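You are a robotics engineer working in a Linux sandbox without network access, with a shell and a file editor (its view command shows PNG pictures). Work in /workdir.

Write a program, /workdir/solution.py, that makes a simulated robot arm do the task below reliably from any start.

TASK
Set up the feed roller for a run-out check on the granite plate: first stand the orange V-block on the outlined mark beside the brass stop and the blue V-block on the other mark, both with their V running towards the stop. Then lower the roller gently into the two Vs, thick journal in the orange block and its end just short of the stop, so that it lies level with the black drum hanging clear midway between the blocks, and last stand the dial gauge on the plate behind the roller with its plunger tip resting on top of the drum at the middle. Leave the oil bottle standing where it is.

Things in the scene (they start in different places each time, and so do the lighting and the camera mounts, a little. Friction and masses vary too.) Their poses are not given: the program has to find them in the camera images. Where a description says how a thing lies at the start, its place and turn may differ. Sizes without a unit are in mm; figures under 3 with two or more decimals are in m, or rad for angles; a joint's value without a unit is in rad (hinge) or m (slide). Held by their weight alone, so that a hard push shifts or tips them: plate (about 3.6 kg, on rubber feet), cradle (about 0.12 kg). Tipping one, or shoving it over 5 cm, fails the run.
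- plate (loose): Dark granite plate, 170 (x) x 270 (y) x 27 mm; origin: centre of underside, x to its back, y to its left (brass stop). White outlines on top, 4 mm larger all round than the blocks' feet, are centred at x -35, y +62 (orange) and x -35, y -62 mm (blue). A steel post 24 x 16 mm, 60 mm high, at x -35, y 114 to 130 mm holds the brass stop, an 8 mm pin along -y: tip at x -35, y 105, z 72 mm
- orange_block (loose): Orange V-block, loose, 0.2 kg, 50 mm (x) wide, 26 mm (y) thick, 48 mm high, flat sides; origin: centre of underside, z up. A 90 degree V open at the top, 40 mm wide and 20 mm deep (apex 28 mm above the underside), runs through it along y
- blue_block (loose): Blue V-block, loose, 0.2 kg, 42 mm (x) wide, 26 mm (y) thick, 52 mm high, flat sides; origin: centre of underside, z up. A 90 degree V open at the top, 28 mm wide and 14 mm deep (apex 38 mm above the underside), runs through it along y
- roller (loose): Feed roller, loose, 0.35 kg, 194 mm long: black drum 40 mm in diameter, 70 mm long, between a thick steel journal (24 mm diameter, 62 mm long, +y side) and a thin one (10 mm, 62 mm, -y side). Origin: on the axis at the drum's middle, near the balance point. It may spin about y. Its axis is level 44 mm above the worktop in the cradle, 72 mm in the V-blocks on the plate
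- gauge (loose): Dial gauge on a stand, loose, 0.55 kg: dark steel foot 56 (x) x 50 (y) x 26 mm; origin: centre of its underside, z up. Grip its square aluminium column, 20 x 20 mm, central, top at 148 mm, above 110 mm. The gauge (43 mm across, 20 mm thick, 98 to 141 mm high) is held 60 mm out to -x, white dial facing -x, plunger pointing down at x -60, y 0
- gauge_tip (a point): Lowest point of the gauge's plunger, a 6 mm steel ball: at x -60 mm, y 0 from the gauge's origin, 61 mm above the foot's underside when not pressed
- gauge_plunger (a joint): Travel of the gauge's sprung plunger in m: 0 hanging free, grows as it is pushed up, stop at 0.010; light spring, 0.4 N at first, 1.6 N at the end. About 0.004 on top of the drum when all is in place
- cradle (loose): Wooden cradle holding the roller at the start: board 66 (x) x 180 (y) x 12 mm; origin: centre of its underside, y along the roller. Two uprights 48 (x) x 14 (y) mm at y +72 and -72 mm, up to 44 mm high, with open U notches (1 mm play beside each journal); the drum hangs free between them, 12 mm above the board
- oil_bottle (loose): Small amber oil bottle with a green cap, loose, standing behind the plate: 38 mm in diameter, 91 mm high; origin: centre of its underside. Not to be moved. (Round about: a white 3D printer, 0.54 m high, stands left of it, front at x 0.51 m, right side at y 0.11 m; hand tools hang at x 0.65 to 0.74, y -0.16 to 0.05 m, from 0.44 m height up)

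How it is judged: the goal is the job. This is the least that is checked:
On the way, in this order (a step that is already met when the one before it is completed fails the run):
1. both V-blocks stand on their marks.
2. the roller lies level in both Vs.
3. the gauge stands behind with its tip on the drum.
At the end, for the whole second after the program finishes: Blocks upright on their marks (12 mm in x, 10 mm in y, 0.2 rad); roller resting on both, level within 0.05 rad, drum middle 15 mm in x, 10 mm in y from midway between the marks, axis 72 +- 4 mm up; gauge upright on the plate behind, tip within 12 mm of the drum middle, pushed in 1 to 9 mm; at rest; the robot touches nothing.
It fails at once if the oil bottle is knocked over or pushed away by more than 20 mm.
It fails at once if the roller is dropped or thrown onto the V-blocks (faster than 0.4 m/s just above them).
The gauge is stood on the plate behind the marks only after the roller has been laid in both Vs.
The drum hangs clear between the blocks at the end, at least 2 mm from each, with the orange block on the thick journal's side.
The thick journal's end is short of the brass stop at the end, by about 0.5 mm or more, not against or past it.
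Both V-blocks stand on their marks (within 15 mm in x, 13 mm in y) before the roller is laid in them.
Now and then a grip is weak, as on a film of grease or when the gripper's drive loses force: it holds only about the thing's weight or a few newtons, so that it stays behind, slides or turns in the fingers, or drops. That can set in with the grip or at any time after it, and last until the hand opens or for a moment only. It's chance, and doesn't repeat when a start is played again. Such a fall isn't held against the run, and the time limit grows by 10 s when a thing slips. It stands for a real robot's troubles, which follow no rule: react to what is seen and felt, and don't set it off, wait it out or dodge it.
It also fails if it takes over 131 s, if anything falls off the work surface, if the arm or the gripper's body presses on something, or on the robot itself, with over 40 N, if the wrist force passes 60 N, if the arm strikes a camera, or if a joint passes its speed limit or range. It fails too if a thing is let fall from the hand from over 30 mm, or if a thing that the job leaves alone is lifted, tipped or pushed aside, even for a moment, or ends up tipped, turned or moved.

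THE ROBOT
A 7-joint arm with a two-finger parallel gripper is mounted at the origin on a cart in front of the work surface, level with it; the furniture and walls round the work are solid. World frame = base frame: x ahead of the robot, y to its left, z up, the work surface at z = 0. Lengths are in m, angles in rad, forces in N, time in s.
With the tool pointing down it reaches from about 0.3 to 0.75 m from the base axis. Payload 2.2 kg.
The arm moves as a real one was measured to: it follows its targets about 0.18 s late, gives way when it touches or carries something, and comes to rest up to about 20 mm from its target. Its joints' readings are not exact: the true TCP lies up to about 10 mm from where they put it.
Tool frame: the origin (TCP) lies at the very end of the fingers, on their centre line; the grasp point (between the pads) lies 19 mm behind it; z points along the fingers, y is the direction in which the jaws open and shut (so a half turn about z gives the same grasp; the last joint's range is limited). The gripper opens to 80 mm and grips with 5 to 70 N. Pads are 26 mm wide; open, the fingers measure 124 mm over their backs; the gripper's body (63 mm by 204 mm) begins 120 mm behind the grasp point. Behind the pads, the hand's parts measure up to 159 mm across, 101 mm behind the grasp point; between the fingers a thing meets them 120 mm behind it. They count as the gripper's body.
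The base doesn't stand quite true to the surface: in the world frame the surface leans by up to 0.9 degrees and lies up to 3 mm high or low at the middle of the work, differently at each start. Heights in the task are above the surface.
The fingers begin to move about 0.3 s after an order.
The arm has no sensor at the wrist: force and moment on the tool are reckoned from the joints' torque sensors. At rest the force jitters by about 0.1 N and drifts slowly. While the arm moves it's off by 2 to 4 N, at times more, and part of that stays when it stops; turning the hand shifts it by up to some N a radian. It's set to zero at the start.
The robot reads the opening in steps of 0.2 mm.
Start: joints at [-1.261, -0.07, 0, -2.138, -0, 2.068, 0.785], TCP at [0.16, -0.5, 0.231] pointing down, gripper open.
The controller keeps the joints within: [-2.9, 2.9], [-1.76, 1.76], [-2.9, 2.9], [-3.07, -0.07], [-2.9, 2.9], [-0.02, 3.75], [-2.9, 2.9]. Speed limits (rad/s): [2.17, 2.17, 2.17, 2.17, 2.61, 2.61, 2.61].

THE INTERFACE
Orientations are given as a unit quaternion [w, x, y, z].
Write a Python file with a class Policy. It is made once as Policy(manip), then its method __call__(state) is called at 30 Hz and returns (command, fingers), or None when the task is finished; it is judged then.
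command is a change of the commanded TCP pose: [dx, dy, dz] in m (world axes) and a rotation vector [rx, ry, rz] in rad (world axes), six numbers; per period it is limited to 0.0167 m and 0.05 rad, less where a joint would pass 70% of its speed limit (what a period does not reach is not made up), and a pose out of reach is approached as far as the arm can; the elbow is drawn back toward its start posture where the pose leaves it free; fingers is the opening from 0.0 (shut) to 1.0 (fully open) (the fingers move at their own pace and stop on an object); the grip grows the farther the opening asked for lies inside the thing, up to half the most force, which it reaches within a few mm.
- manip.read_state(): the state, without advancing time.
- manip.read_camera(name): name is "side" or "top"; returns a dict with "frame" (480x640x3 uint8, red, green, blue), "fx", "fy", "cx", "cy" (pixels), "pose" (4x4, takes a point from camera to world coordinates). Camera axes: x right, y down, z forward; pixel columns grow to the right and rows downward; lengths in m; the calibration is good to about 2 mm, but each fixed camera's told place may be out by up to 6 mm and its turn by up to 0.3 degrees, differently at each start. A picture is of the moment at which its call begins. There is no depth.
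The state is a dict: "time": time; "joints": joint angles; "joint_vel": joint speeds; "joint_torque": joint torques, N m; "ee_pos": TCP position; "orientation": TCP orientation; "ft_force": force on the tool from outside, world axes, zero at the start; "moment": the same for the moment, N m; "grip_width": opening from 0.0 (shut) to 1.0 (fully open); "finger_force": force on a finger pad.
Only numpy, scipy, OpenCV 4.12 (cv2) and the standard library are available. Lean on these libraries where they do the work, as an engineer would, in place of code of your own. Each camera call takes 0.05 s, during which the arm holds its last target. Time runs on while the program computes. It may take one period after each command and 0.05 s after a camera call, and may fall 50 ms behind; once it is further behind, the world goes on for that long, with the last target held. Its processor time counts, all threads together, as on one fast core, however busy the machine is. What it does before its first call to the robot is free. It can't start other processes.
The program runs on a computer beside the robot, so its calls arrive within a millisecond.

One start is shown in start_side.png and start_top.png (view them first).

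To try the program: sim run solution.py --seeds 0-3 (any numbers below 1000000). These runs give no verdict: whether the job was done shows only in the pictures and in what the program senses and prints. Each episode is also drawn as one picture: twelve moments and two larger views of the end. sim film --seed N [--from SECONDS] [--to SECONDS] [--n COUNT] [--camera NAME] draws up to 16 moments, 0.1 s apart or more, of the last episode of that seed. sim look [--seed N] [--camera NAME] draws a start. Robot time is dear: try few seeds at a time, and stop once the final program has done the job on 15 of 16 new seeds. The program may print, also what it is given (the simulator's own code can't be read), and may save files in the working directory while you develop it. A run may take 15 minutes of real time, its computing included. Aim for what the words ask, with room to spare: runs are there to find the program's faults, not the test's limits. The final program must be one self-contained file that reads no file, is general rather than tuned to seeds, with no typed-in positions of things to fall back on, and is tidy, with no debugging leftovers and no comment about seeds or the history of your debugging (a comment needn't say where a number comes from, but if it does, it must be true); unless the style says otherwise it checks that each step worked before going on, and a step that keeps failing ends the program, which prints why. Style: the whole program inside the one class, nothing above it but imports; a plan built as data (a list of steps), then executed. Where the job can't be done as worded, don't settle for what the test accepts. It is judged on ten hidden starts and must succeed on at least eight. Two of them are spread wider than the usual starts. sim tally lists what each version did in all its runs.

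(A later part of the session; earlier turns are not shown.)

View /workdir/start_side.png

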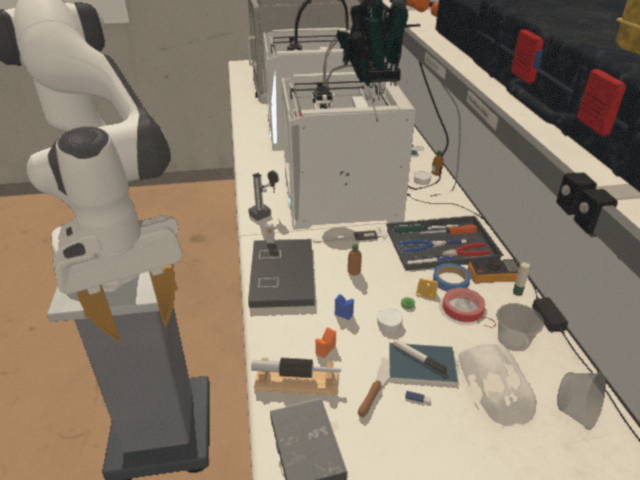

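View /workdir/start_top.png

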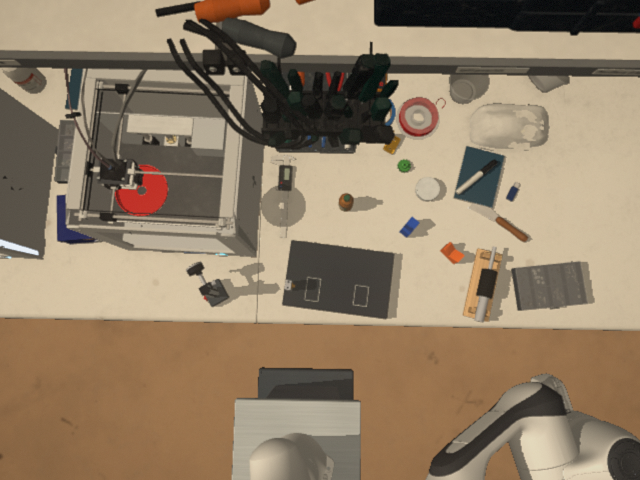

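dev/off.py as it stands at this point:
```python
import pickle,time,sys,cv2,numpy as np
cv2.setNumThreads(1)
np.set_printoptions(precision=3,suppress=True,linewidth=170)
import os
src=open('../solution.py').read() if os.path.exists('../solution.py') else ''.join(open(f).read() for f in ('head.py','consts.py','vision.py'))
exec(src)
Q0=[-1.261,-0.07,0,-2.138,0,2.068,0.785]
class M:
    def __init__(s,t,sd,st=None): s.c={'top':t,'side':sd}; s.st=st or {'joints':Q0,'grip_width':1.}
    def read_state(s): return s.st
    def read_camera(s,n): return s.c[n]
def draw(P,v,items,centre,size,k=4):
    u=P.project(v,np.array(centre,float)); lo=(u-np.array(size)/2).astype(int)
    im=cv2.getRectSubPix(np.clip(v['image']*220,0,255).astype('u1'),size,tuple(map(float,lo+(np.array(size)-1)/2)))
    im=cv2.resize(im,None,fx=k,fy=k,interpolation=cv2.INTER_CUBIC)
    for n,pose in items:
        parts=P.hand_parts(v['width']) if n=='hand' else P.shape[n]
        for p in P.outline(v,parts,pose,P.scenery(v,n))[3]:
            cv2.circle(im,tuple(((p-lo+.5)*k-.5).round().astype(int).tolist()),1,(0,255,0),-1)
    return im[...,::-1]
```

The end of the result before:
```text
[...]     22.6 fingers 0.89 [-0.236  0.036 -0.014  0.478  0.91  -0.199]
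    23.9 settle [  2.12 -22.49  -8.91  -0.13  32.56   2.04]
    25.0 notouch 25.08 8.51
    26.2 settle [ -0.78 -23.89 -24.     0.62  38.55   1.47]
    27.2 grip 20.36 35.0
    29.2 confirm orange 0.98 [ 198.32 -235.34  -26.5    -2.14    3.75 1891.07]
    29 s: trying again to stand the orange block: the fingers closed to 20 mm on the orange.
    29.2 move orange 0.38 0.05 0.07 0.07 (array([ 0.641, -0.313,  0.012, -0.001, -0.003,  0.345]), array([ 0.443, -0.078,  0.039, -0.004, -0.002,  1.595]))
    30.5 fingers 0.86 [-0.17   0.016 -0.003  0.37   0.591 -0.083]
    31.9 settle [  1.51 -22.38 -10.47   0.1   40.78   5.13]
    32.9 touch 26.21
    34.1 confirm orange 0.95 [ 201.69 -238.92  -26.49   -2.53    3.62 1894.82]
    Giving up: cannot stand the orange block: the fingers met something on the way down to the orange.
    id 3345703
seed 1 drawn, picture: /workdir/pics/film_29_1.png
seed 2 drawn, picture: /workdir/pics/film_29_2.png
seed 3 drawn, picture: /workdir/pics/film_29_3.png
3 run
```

```bash
cd /workdir/dev; python3 -c "
from off import *
for k in (3370448,3345703):
    rec,sh=pickle.load(open('../data/r%d.pkl'%k,'rb'))
    for r in rec[:230:5]: print(round(r[0]['time'],2),r[0]['joint_vel'].round(2),r[0]['joints'].round(2),((r[2]-r[1])*1e3).round(0))
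    print()
"
```

View /workdir/pics/film_29_1.png

```text
0.0 [ 0.  0.  0. -0.  0.  0.  0.] [-1.26 -0.07  0.   -2.14 -0.    2.07  0.79] [-1.  1.  3. -5. -1. -1.]
1.73 [ 0.    0.03 -0.    0.    0.   -0.    0.  ] [-1.26 -0.07  0.   -2.14  0.    2.07  0.78] [-18.  -5.   3.  14.  22. -32.]
1.89 [ 0.11 -0.    0.07 -0.1   0.09  0.24 -0.02] [-1.25 -0.07  0.   -2.15  0.    2.08  0.78] [-46. -17.   2.  49.  67. -87.]
2.06 [ 0.26 -0.12  0.16 -0.33  0.28  0.55 -0.18] [-1.22 -0.07  0.02 -2.18  0.04  2.15  0.77] [ -60.  -31.   -1.   72.   93. -126.]
2.23 [ 0.36 -0.28  0.21 -0.5   0.31  0.73 -0.21] [-1.17 -0.11  0.06 -2.25  0.09  2.25  0.73] [ -64.  -35.   -1.   85.  104. -142.]
2.39 [ 0.43 -0.23  0.23 -0.51  0.28  0.88 -0.21] [-1.1  -0.15  0.09 -2.34  0.14  2.39  0.7 ] [ -65.  -32.    2.   83.  104. -144.]
2.56 [ 0.43 -0.03  0.23 -0.38  0.17  0.95 -0.14] [-1.03 -0.18  0.13 -2.41  0.18  2.54  0.67] [ -60.  -26.    3.   73.   94. -132.]
2.73 [ 0.34  0.03  0.22 -0.26 -0.    0.82 -0.  ] [-0.97 -0.18  0.17 -2.47  0.19  2.69  0.66] [ -50.  -17.    3.   55.   74. -104.]
2.89 [ 0.21  0.16  0.17 -0.08 -0.01  0.59 -0.  ] [-0.92 -0.16  0.2  -2.5   0.19  2.81  0.66] [-30.  -5.   4.  34.  37. -64.]
3.06 [ 0.06  0.15  0.03 -0.   -0.16  0.25 -0.  ] [-0.9  -0.13  0.22 -2.5   0.17  2.88  0.66] [ -9.   3.   1.  16.   7. -12.]
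3.23 [ 0.    0.03  0.   -0.   -0.06  0.05 -0.  ] [-0.9  -0.12  0.22 -2.5   0.15  2.91  0.66] [-5.  2. -3.  9.  4.  6.]
3.39 [ 0.04  0.   -0.04 -0.   -0.02  0.   -0.  ] [-0.89 -0.12  0.22 -2.5   0.15  2.91  0.66] [-5.  2. -2.  7.  3. 10.]
3.66 [ 0.02  0.   -0.03  0.   -0.1   0.03  0.  ] [-0.88 -0.12  0.21 -2.5   0.14  2.91  0.66] [ -4.  -4.  -7.   7.   7. -16.]
3.83 [ 0.16 -0.02 -0.07 -0.   -0.    0.    0.  ] [-0.87 -0.12  0.2  -2.5   0.13  2.91  0.66] [ -5. -34.  -4. -28.  16. -67.]
3.99 [ 0.4  -0.16 -0.08 -0.18  0.15  0.   -0.21] [-0.82 -0.13  0.19 -2.51  0.13  2.91  0.65] [  -0.  -64.   -1.  -62.   23. -126.]
4.16 [ 0.6  -0.38 -0.09 -0.38  0.38 -0.08 -0.45] [-0.74 -0.18  0.17 -2.56  0.18  2.91  0.59] [   3.  -77.   -1.  -76.   27. -155.]
4.33 [ 0.68 -0.46 -0.07 -0.42  0.32 -0.08 -0.37] [-0.63 -0.25  0.16 -2.63  0.24  2.89  0.52] [   2.  -79.   -0.  -81.   31. -166.]
4.49 [ 0.71 -0.38 -0.05 -0.37  0.27 -0.   -0.3 ] [-0.52 -0.32  0.15 -2.7   0.29  2.89  0.46] [  -0.  -74.    2.  -81.   29. -160.]
4.66 [ 0.67 -0.25 -0.03 -0.26  0.21 -0.   -0.22] [-0.4  -0.37  0.14 -2.75  0.33  2.89  0.42] [  -3.  -60.    1.  -66.   30. -135.]
4.83 [ 0.54 -0.12 -0.02 -0.16  0.15  0.1  -0.15] [-0.3  -0.4   0.14 -2.78  0.36  2.89  0.39] [ -4. -38.  -0. -41.  30. -91.]
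4.99 [ 0.32 -0.02 -0.03 -0.08  0.05  0.12 -0.07] [-0.22 -0.41  0.13 -2.8   0.38  2.92  0.37] [ -3. -12.  -1. -16.  17. -34.]
5.16 [ 0.07  0.   -0.06 -0.01  0.    0.02 -0.04] [-0.19 -0.41  0.12 -2.81  0.38  2.93  0.37] [-2. -1. -2. -5. 12. -9.]
5.33 [ 0.02  0.   -0.05  0.   -0.    0.01 -0.02] [-0.19 -0.41  0.11 -2.81  0.38  2.93  0.36] [-2. -2. -1. -3. 10. -7.]
5.97 [ 0.  0. -0. -0. -0. -0.  0.] [-0.18 -0.41  0.1  -2.81  0.38  2.93  0.36] [-2. -0. -1.  1.  8. -9.]
6.13 [ 0.    0.   -0.03  0.    0.    0.01 -0.01] [-0.18 -0.41  0.1  -2.81  0.38  2.93  0.36] [-1.  2. -1.  0.  3. -0.]
6.3 [-0.   -0.   -0.08 -0.   -0.    0.    0.  ] [-0.18 -0.41  0.1  -2.81  0.38  2.93  0.36] [ 2.  9. 13. -0. -9. 23.]
6.47 [ 0.13  0.05 -0.24 -0.12  0.    0.13 -0.  ] [-0.17 -0.41  0.07 -2.82  0.38  2.94  0.36] [  2.  14.  38.  -1. -23.  52.]
6.63 [ 0.47  0.4  -0.55 -0.1   0.48  0.42 -0.3 ] [-0.13 -0.38  0.01 -2.84  0.41  2.98  0.34] [  1.  20.  59.   1. -45.  91.]
6.8 [ 1.24  0.68 -1.2   0.04  1.34  0.51 -0.94] [ 0.01 -0.28 -0.14 -2.85  0.56  3.07  0.24] [  1.  29.  70.  15. -68. 131.]
6.97 [ 0.95  0.64 -0.9   0.31  1.28  0.07 -0.88] [ 0.23 -0.17 -0.34 -2.81  0.83  3.12  0.05] [ -2.  43.  36.  18. -92. 229.]
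7.13 [-0.39  0.28 -0.    0.18 -1.01 -0.16  1.39] [ 0.25 -0.09 -0.39 -2.77  0.8   3.12  0.12] [   9.   51.   19.  -11. -122.  342.]
7.3 [-0.66  0.03  0.01  0.15 -1.43 -0.53  1.75] [ 0.15 -0.07 -0.39 -2.75  0.59  3.05  0.4 ] [  16.   53.   13.  -16. -143.  379.]
7.47 [-0.59 -0.    0.05  0.24 -1.17 -0.63  1.76] [ 0.05 -0.07 -0.38 -2.72  0.37  2.96  0.69] [  15.   52.   13.  -17. -148.  387.]
7.63 [-0.42  0.08  0.04  0.35 -0.65 -0.66  1.39] [-0.04 -0.06 -0.37 -2.67  0.21  2.85  0.96] [  12.   53.   16.  -19. -140.  356.]
7.8 [-0.29  0.24  0.    0.43 -0.34 -0.55  1.03] [-0.1  -0.03 -0.37 -2.6   0.14  2.74  1.16] [  12.   52.   16.  -21. -124.  315.]
7.97 [-0.25  0.29  0.    0.42 -0.19 -0.44  0.75] [-0.14  0.01 -0.37 -2.53  0.09  2.66  1.3 ] [ 12.  48.  14. -24. -99. 265.]
8.13 [-0.22  0.26  0.    0.35 -0.09 -0.32  0.47] [-0.18  0.06 -0.37 -2.46  0.07  2.6   1.4 ] [ 11.  41.  11. -26. -70. 202.]
8.3 [-0.17  0.17  0.    0.22 -0.04 -0.17  0.2 ] [-0.21  0.09 -0.37 -2.41  0.06  2.55  1.46] [  7.  24.   9. -27. -41. 133.]
8.47 [-0.16  0.09  0.09  0.1  -0.   -0.09  0.  ] [-0.24  0.12 -0.36 -2.39  0.06  2.54  1.47] [  3.  13.   8. -25. -26. 104.]
8.68 [-0.11  0.06  0.09  0.06  0.   -0.04 -0.  ] [-0.27  0.13 -0.34 -2.37  0.06  2.52  1.47] [  2.   9.   6. -16. -15.  93.]
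8.85 [-0.12  0.06  0.11  0.03 -0.   -0.01  0.  ] [-0.29  0.14 -0.32 -2.36  0.06  2.52  1.47] [  3.   7.   4. -15. -11.  90.]
9.02 [-0.12  0.03  0.11  0.03  0.   -0.04 -0.  ] [-0.31  0.15 -0.3  -2.36  0.06  2.51  1.47] [  2.   7.   1. -10.  -5.  88.]
9.18 [-0.11  0.    0.1   0.01 -0.   -0.02 -0.  ] [-0.33  0.15 -0.29 -2.36  0.06  2.51  1.47] [ 1.  7.  0. -5. -2. 86.]
9.35 [-0.1  -0.    0.09  0.01 -0.   -0.01 -0.  ] [-0.35  0.15 -0.27 -2.35  0.06  2.51  1.47] [ 1.  7.  0. -2. -2. 85.]
9.52 [-0.09  0.    0.09  0.   -0.   -0.   -0.  ] [-0.36  0.15 -0.25 -2.35  0.06  2.5   1.47] [ 1.  7.  0.  0. -2. 84.]
9.68 [-0.08  0.    0.08  0.   -0.02 -0.   -0.  ] [-0.38  0.15 -0.24 -2.35  0.06  2.5   1.47] [ 1.  8. -0.  2. -3. 84.]

0.0 [-0.  0. -0. -0.  0. -0.  0.] [-1.26 -0.07 -0.   -2.14  0.    2.07  0.79] [ 2. -0.  5.  2. 12. -1.]
1.73 [ 0.    0.   -0.01 -0.09 -0.    0.1  -0.  ] [-1.26 -0.07 -0.   -2.14  0.    2.07  0.78] [-15.  -6.   4.  20.  35. -33.]
1.9 [ 0.09 -0.02  0.04 -0.17  0.17  0.3  -0.16] [-1.26 -0.07  0.   -2.17  0.01  2.11  0.77] [-45. -19.  -1.  50.  68. -89.]
2.07 [ 0.26 -0.18  0.16 -0.34  0.27  0.5  -0.17] [-1.23 -0.09  0.02 -2.21  0.05  2.17  0.74] [ -62.  -31.   -3.   74.   91. -126.]
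2.23 [ 0.39 -0.3   0.22 -0.5   0.32  0.72 -0.19] [-1.17 -0.13  0.05 -2.28  0.1   2.27  0.71] [ -65.  -34.    0.   83.  102. -142.]
2.4 [ 0.44 -0.21  0.22 -0.51  0.3   0.89 -0.22] [-1.1  -0.17  0.09 -2.37  0.15  2.41  0.68] [ -65.  -31.    3.   82.  102. -143.]
2.57 [ 0.44 -0.01  0.23 -0.37  0.19  0.96 -0.15] [-1.03 -0.19  0.13 -2.44  0.2   2.57  0.65] [ -61.  -26.    2.   73.   93. -131.]
2.73 [ 0.36  0.03  0.22 -0.25 -0.    0.82 -0.  ] [-0.96 -0.19  0.16 -2.49  0.21  2.72  0.63] [ -50.  -17.    3.   55.   73. -104.]
2.9 [ 0.21  0.16  0.18 -0.08 -0.    0.6  -0.  ] [-0.91 -0.17  0.2  -2.52  0.21  2.84  0.63] [-30.  -5.   4.  33.  37. -62.]
3.07 [ 0.06  0.15  0.04  0.   -0.15  0.25  0.  ] [-0.89 -0.15  0.22 -2.52  0.2   2.91  0.63] [ -9.   3.   1.  15.   6. -14.]
3.23 [-0.    0.03 -0.    0.   -0.07  0.05 -0.  ] [-0.89 -0.13  0.22 -2.52  0.18  2.93  0.63] [-5.  3. -3.  9.  3.  5.]
3.4 [ 0.03 -0.   -0.03  0.   -0.02  0.   -0.  ] [-0.89 -0.13  0.22 -2.52  0.17  2.93  0.63] [-5.  2. -2.  6.  2. 10.]
3.67 [ 0.02  0.   -0.02  0.   -0.09  0.01  0.  ] [-0.88 -0.13  0.21 -2.52  0.17  2.93  0.64] [ -6.  -6.  -3.   1.   6. -18.]
3.83 [ 0.18 -0.   -0.07 -0.   -0.    0.    0.  ] [-0.86 -0.13  0.2  -2.52  0.16  2.93  0.64] [ -6. -33.  -2. -28.  16. -66.]
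4.0 [ 0.41 -0.13 -0.1  -0.17  0.13 -0.   -0.19] [-0.81 -0.14  0.18 -2.53  0.16  2.93  0.63] [  -0.  -62.   -2.  -57.   25. -124.]
4.17 [ 0.61 -0.37 -0.1  -0.38  0.35 -0.01 -0.42] [-0.73 -0.18  0.17 -2.58  0.21  2.93  0.57] [   3.  -77.   -2.  -75.   28. -155.]
4.33 [ 0.69 -0.47 -0.07 -0.42  0.29 -0.08 -0.34] [-0.62 -0.25  0.15 -2.65  0.26  2.92  0.51] [   2.  -79.   -0.  -82.   29. -166.]
4.5 [ 0.72 -0.38 -0.05 -0.38  0.24 -0.   -0.28] [-0.5  -0.32  0.14 -2.72  0.31  2.92  0.46] [   0.  -73.    2.  -80.   28. -160.]
4.67 [ 0.67 -0.24 -0.03 -0.26  0.2  -0.   -0.2 ] [-0.38 -0.38  0.14 -2.77  0.34  2.92  0.42] [  -3.  -60.    1.  -65.   30. -135.]
4.83 [ 0.53 -0.11 -0.01 -0.15  0.14  0.12 -0.14] [-0.28 -0.41  0.13 -2.81  0.37  2.92  0.39] [ -4. -38.  -0. -40.  29. -91.]
5.0 [ 0.31 -0.01 -0.02 -0.08  0.05  0.13 -0.06] [-0.21 -0.41  0.13 -2.83  0.39  2.95  0.37] [ -2. -11.  -1. -15.  16. -34.]
5.17 [ 0.07  0.   -0.05 -0.01  0.    0.02 -0.04] [-0.18 -0.41  0.13 -2.83  0.39  2.96  0.37] [-2. -1. -2. -5. 11. -9.]
5.33 [ 0.01  0.   -0.04  0.    0.    0.   -0.02] [-0.17 -0.41  0.12 -2.83  0.39  2.96  0.36] [-2. -2. -2. -4. 10. -6.]
6.03 [-0.  0. -0. -0.  0.  0. -0.] [-0.17 -0.41  0.11 -2.83  0.39  2.96  0.36] [-4.  1. -2. -1. 11. -8.]
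6.2 [ 0.02  0.   -0.07 -0.    0.    0.03 -0.04] [-0.16 -0.41  0.1  -2.83  0.39  2.97  0.35] [ -5.   3.  -1.  -2.   2. -11.]
6.37 [ 0.03 -0.   -0.11  0.    0.    0.   -0.12] [-0.16 -0.41  0.09 -2.83  0.39  2.97  0.34] [-10.  10.  20.  -3. -14. -20.]
6.53 [ 0.33  0.3  -0.44 -0.    0.02  0.29 -0.3 ] [-0.13 -0.4   0.05 -2.83  0.39  2.99  0.31] [-17.  18.  52.  -0. -38. -25.]
6.7 [ 1.13  0.77 -1.12  0.17  1.03  0.47 -1.18] [-0.02 -0.31 -0.08 -2.83  0.46  3.06  0.2 ] [-25.  28.  73.  13. -64. -37.]
6.87 [ 1.03  0.84 -0.88  0.5   1.78  0.11 -1.74] [ 0.18 -0.17 -0.27 -2.77  0.71  3.11 -0.06] [ -37.   50.   67.   27. -109.  -81.]
7.03 [ 0.07  0.62 -0.36  0.5  -0.7  -0.25  0.05] [ 0.27 -0.04 -0.36 -2.68  0.84  3.11 -0.22] [ -52.   85.   40.    6. -215. -146.]
7.2 [-0.28  0.61 -0.48  1.06 -1.33 -1.4   0.32] [ 0.25  0.05 -0.43 -2.56  0.63  2.96 -0.16] [ -55.  110.   30.   22. -261. -148.]
7.37 [-0.46  0.81 -0.26  1.45 -0.64 -1.45  0.  ] [ 0.19  0.17 -0.5  -2.34  0.47  2.71 -0.14] [ -50.   97.   32.   38. -225. -140.]
7.53 [-0.48  0.85  0.05  1.29 -0.26 -0.97 -0.22] [ 0.11  0.31 -0.51 -2.11  0.39  2.51 -0.16] [ -39.   66.   36.   25. -160. -121.]
7.7 [-0.38  0.6   0.22  0.79 -0.12 -0.42 -0.1 ] [ 0.03  0.44 -0.49 -1.93  0.37  2.39 -0.19] [ -23.   39.   27.   14. -100.  -82.]
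7.87 [-0.26  0.3   0.2   0.41 -0.16 -0.22 -0.01] [-0.02  0.51 -0.45 -1.84  0.34  2.35 -0.2 ] [-14.  27.  14.  10. -65. -58.]
8.08 [-0.13  0.07  0.14  0.16 -0.1  -0.09  0.  ] [-0.06  0.55 -0.41 -1.77  0.31  2.31 -0.2 ] [ -8.  22.  10.  11. -39. -33.]
8.25 [-0.09 -0.    0.13  0.02 -0.1  -0.   -0.  ] [-0.08  0.55 -0.39 -1.76  0.29  2.31 -0.2 ] [ -5.  23.  10.  10. -38. -19.]
8.42 [-0.11  0.    0.13  0.03 -0.1  -0.    0.  ] [-0.1   0.55 -0.37 -1.76  0.28  2.31 -0.2 ] [ -4.  24.   9.   9. -35.  -6.]
8.58 [-0.1   0.    0.12  0.02 -0.12  0.    0.08] [-0.11  0.55 -0.35 -1.76  0.26  2.31 -0.19] [ -3.  23.   9.   7. -32.  -0.]
8.75 [-0.09 -0.    0.12  0.01 -0.1   0.02  0.07] [-0.13  0.55 -0.33 -1.75  0.24  2.31 -0.18] [ -4.  23.   8.   4. -29.  -1.]
8.92 [-0.1   0.    0.11  0.01 -0.09  0.03  0.06] [-0.15  0.55 -0.31 -1.75  0.22  2.32 -0.17] [ -3.  22.   7.   1. -29.  -1.]
9.08 [-0.1  -0.01  0.11  0.01 -0.08  0.01  0.05] [-0.16  0.55 -0.29 -1.75  0.21  2.32 -0.16] [ -2.  22.   6.   0. -28.  -1.]
9.25 [-0.1  -0.02  0.11  0.   -0.07  0.    0.04] [-0.18  0.55 -0.27 -1.75  0.2   2.32 -0.15] [ -2.  22.   6.   0. -28.  -1.]
9.42 [-0.09 -0.01  0.1  -0.   -0.07  0.01  0.04] [-0.19  0.54 -0.25 -1.75  0.19  2.32 -0.14] [ -2.  22.   9.   1. -29.  -1.]
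9.58 [-0.09 -0.    0.1  -0.   -0.06  0.02  0.04] [-0.21  0.54 -0.24 -1.75  0.18  2.32 -0.14] [ -2.  22.  16.   1. -29.  -1.]
9.75 [-0.09  0.02  0.11  0.   -0.04  0.05  0.03] [-0.22  0.54 -0.22 -1.75  0.17  2.33 -0.13] [ -1.  22.  25.   2. -31.  -1.]
```

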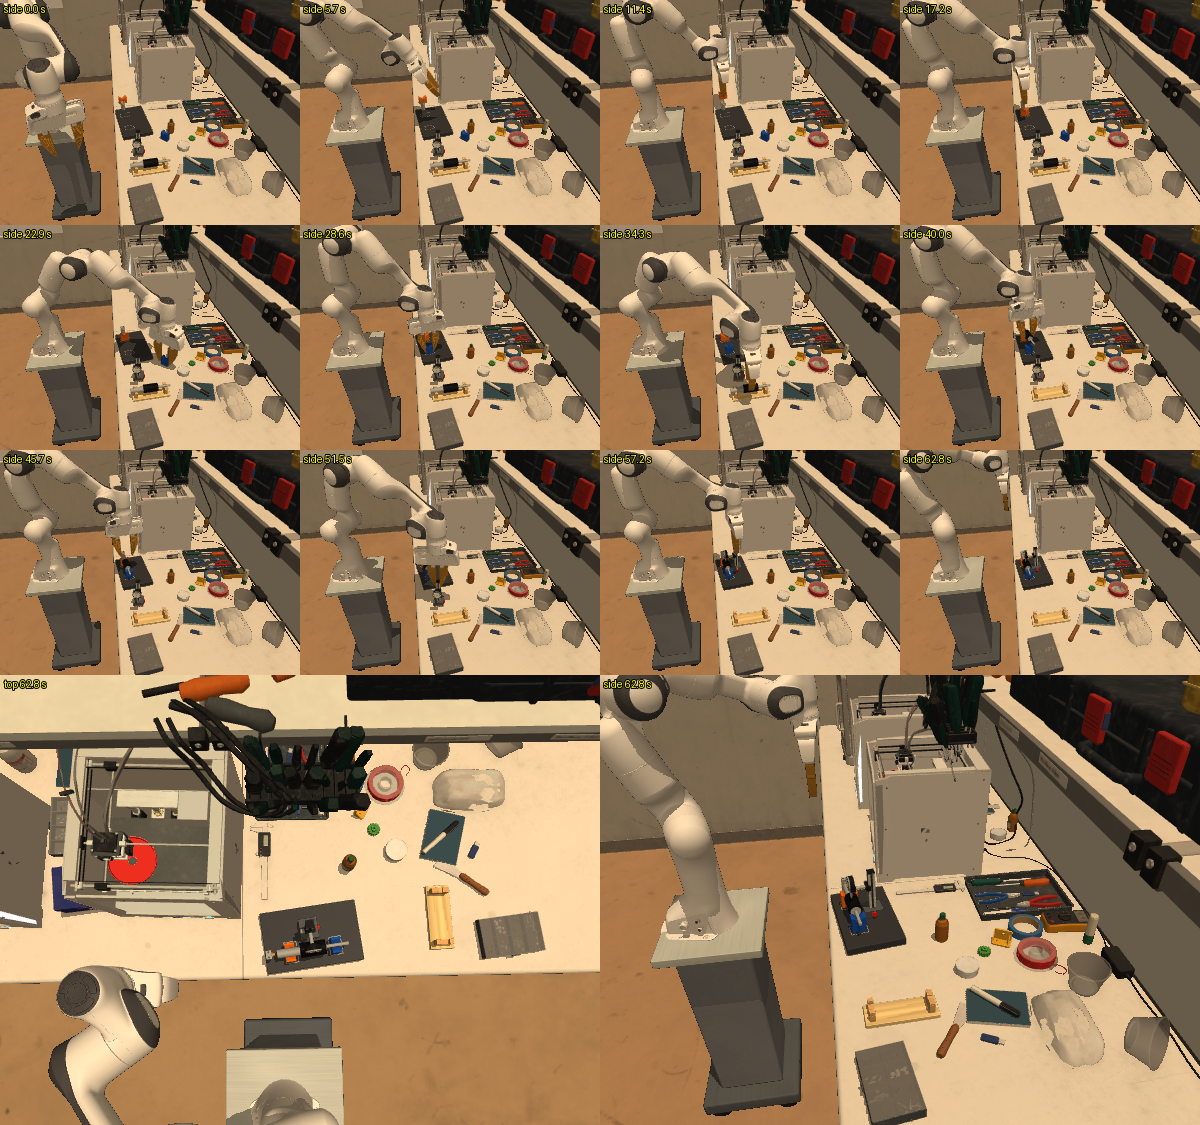

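```bash
cd /workdir/dev; cat > ov.py <<'E'
from off import *
# overlay of believed poses on chosen shots: id t1 t2 ...
rec,sh=pickle.load(open('../data/r%s.pkl'%sys.argv[1],'rb'))
P=Policy(M(sh[0][2],sh[1][2],sh[0][1]));P.photos();o=[]
for t in map(float,sys.argv[2:]):
    k0=int(np.argmin([abs(s[1]['time']-t) for s in sh]))
    for k in [k for k in range(len(sh)) if abs(sh[k][1]['time']-sh[k0][1]['time'])<.15]:
        n,st,c,cal,pose,held,ih=sh[k];P.manip=M(c,c,st);v=P.photo(n);P.cal=cal;P.pose=dict(pose);P.held=held;P.in_hand=ih
        T=P.tool_pose(v['joints'],cal);it=[(m,T@ih if m==held else p) for m,p in pose.items() if m in P.GOAL]
        ctr=(T@ih)[:3,3] if held else pose['plate'][:3,3]+[0,0,.07]
        a=draw(P,v,[],ctr,(120,120),5);b=draw(P,v,it,ctr,(120,120),5);o.append(np.vstack([a,b]))
cv2.imwrite('../m.png',np.hstack(o))
E
python3 ov.py 3723582 54.1 61.3
```

View /workdir/m.png

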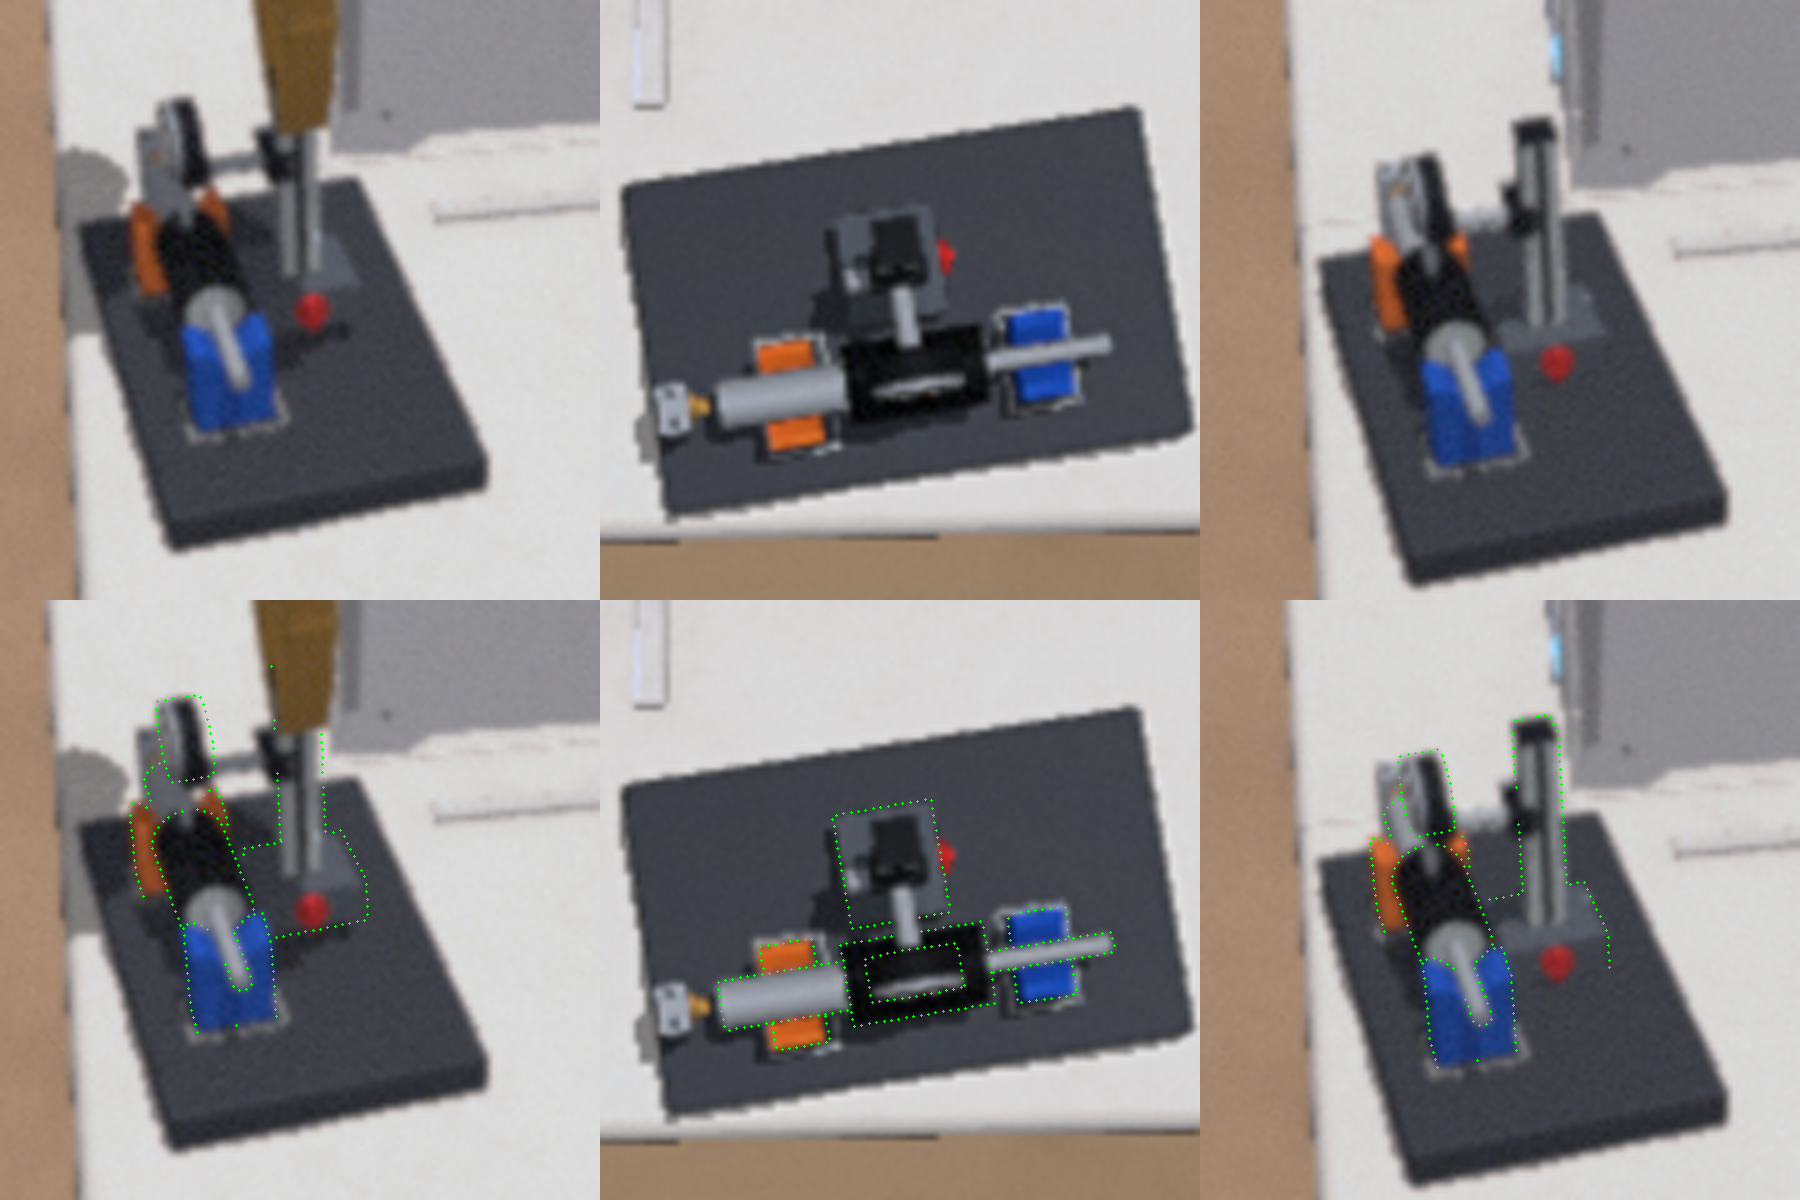

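```bash
cd /workdir/dev; cat > t5.py <<'E'
from off import *
S=pickle.load(open('../data/starts.pkl','rb'));W=pickle.load(open('../data/worlds.pkl','rb'))
def rect(i,cam,pts):
    P=Policy(M(*S[i]));P(dict(joints=np.array(Q0),grip_width=1.,ft_force=np.zeros(3),time=0));v=P.seen_in['gauge'][cam]
    im=cv2.remap(v['image'],P.project(v,P.apply(P.pose['gauge'],pts)).astype('f4'),None,cv2.INTER_CUBIC);im=np.clip(im*230,0,255).astype('u1');im[::40,::4]=(0,255,0);im[::4,::40]=(0,255,0);return im[...,::-1]
x,z=np.meshgrid(np.arange(-.08,.04,.00025)[:480],np.arange(.16,-.01,-.00025)[:680])
a=[rect(i,1,np.stack([x,0*x+y,z],-1)) for i,y in ((1,0),(4,0),(16,0),(16,-.031))]
x,y=np.meshgrid(np.arange(-.08,.04,.00025)[:480],np.arange(.05,-.05,-.00025)[:400])
b=[rect(i,0,np.stack([x,y,0*x+z],-1)) for i,z in ((11,.013),(8,.013),(11,.1),(6,.1))]
cv2.imwrite('../m.png',np.vstack([np.hstack(a),np.hstack(b)]))
E
python3 t5.py
```

View /workdir/m.png

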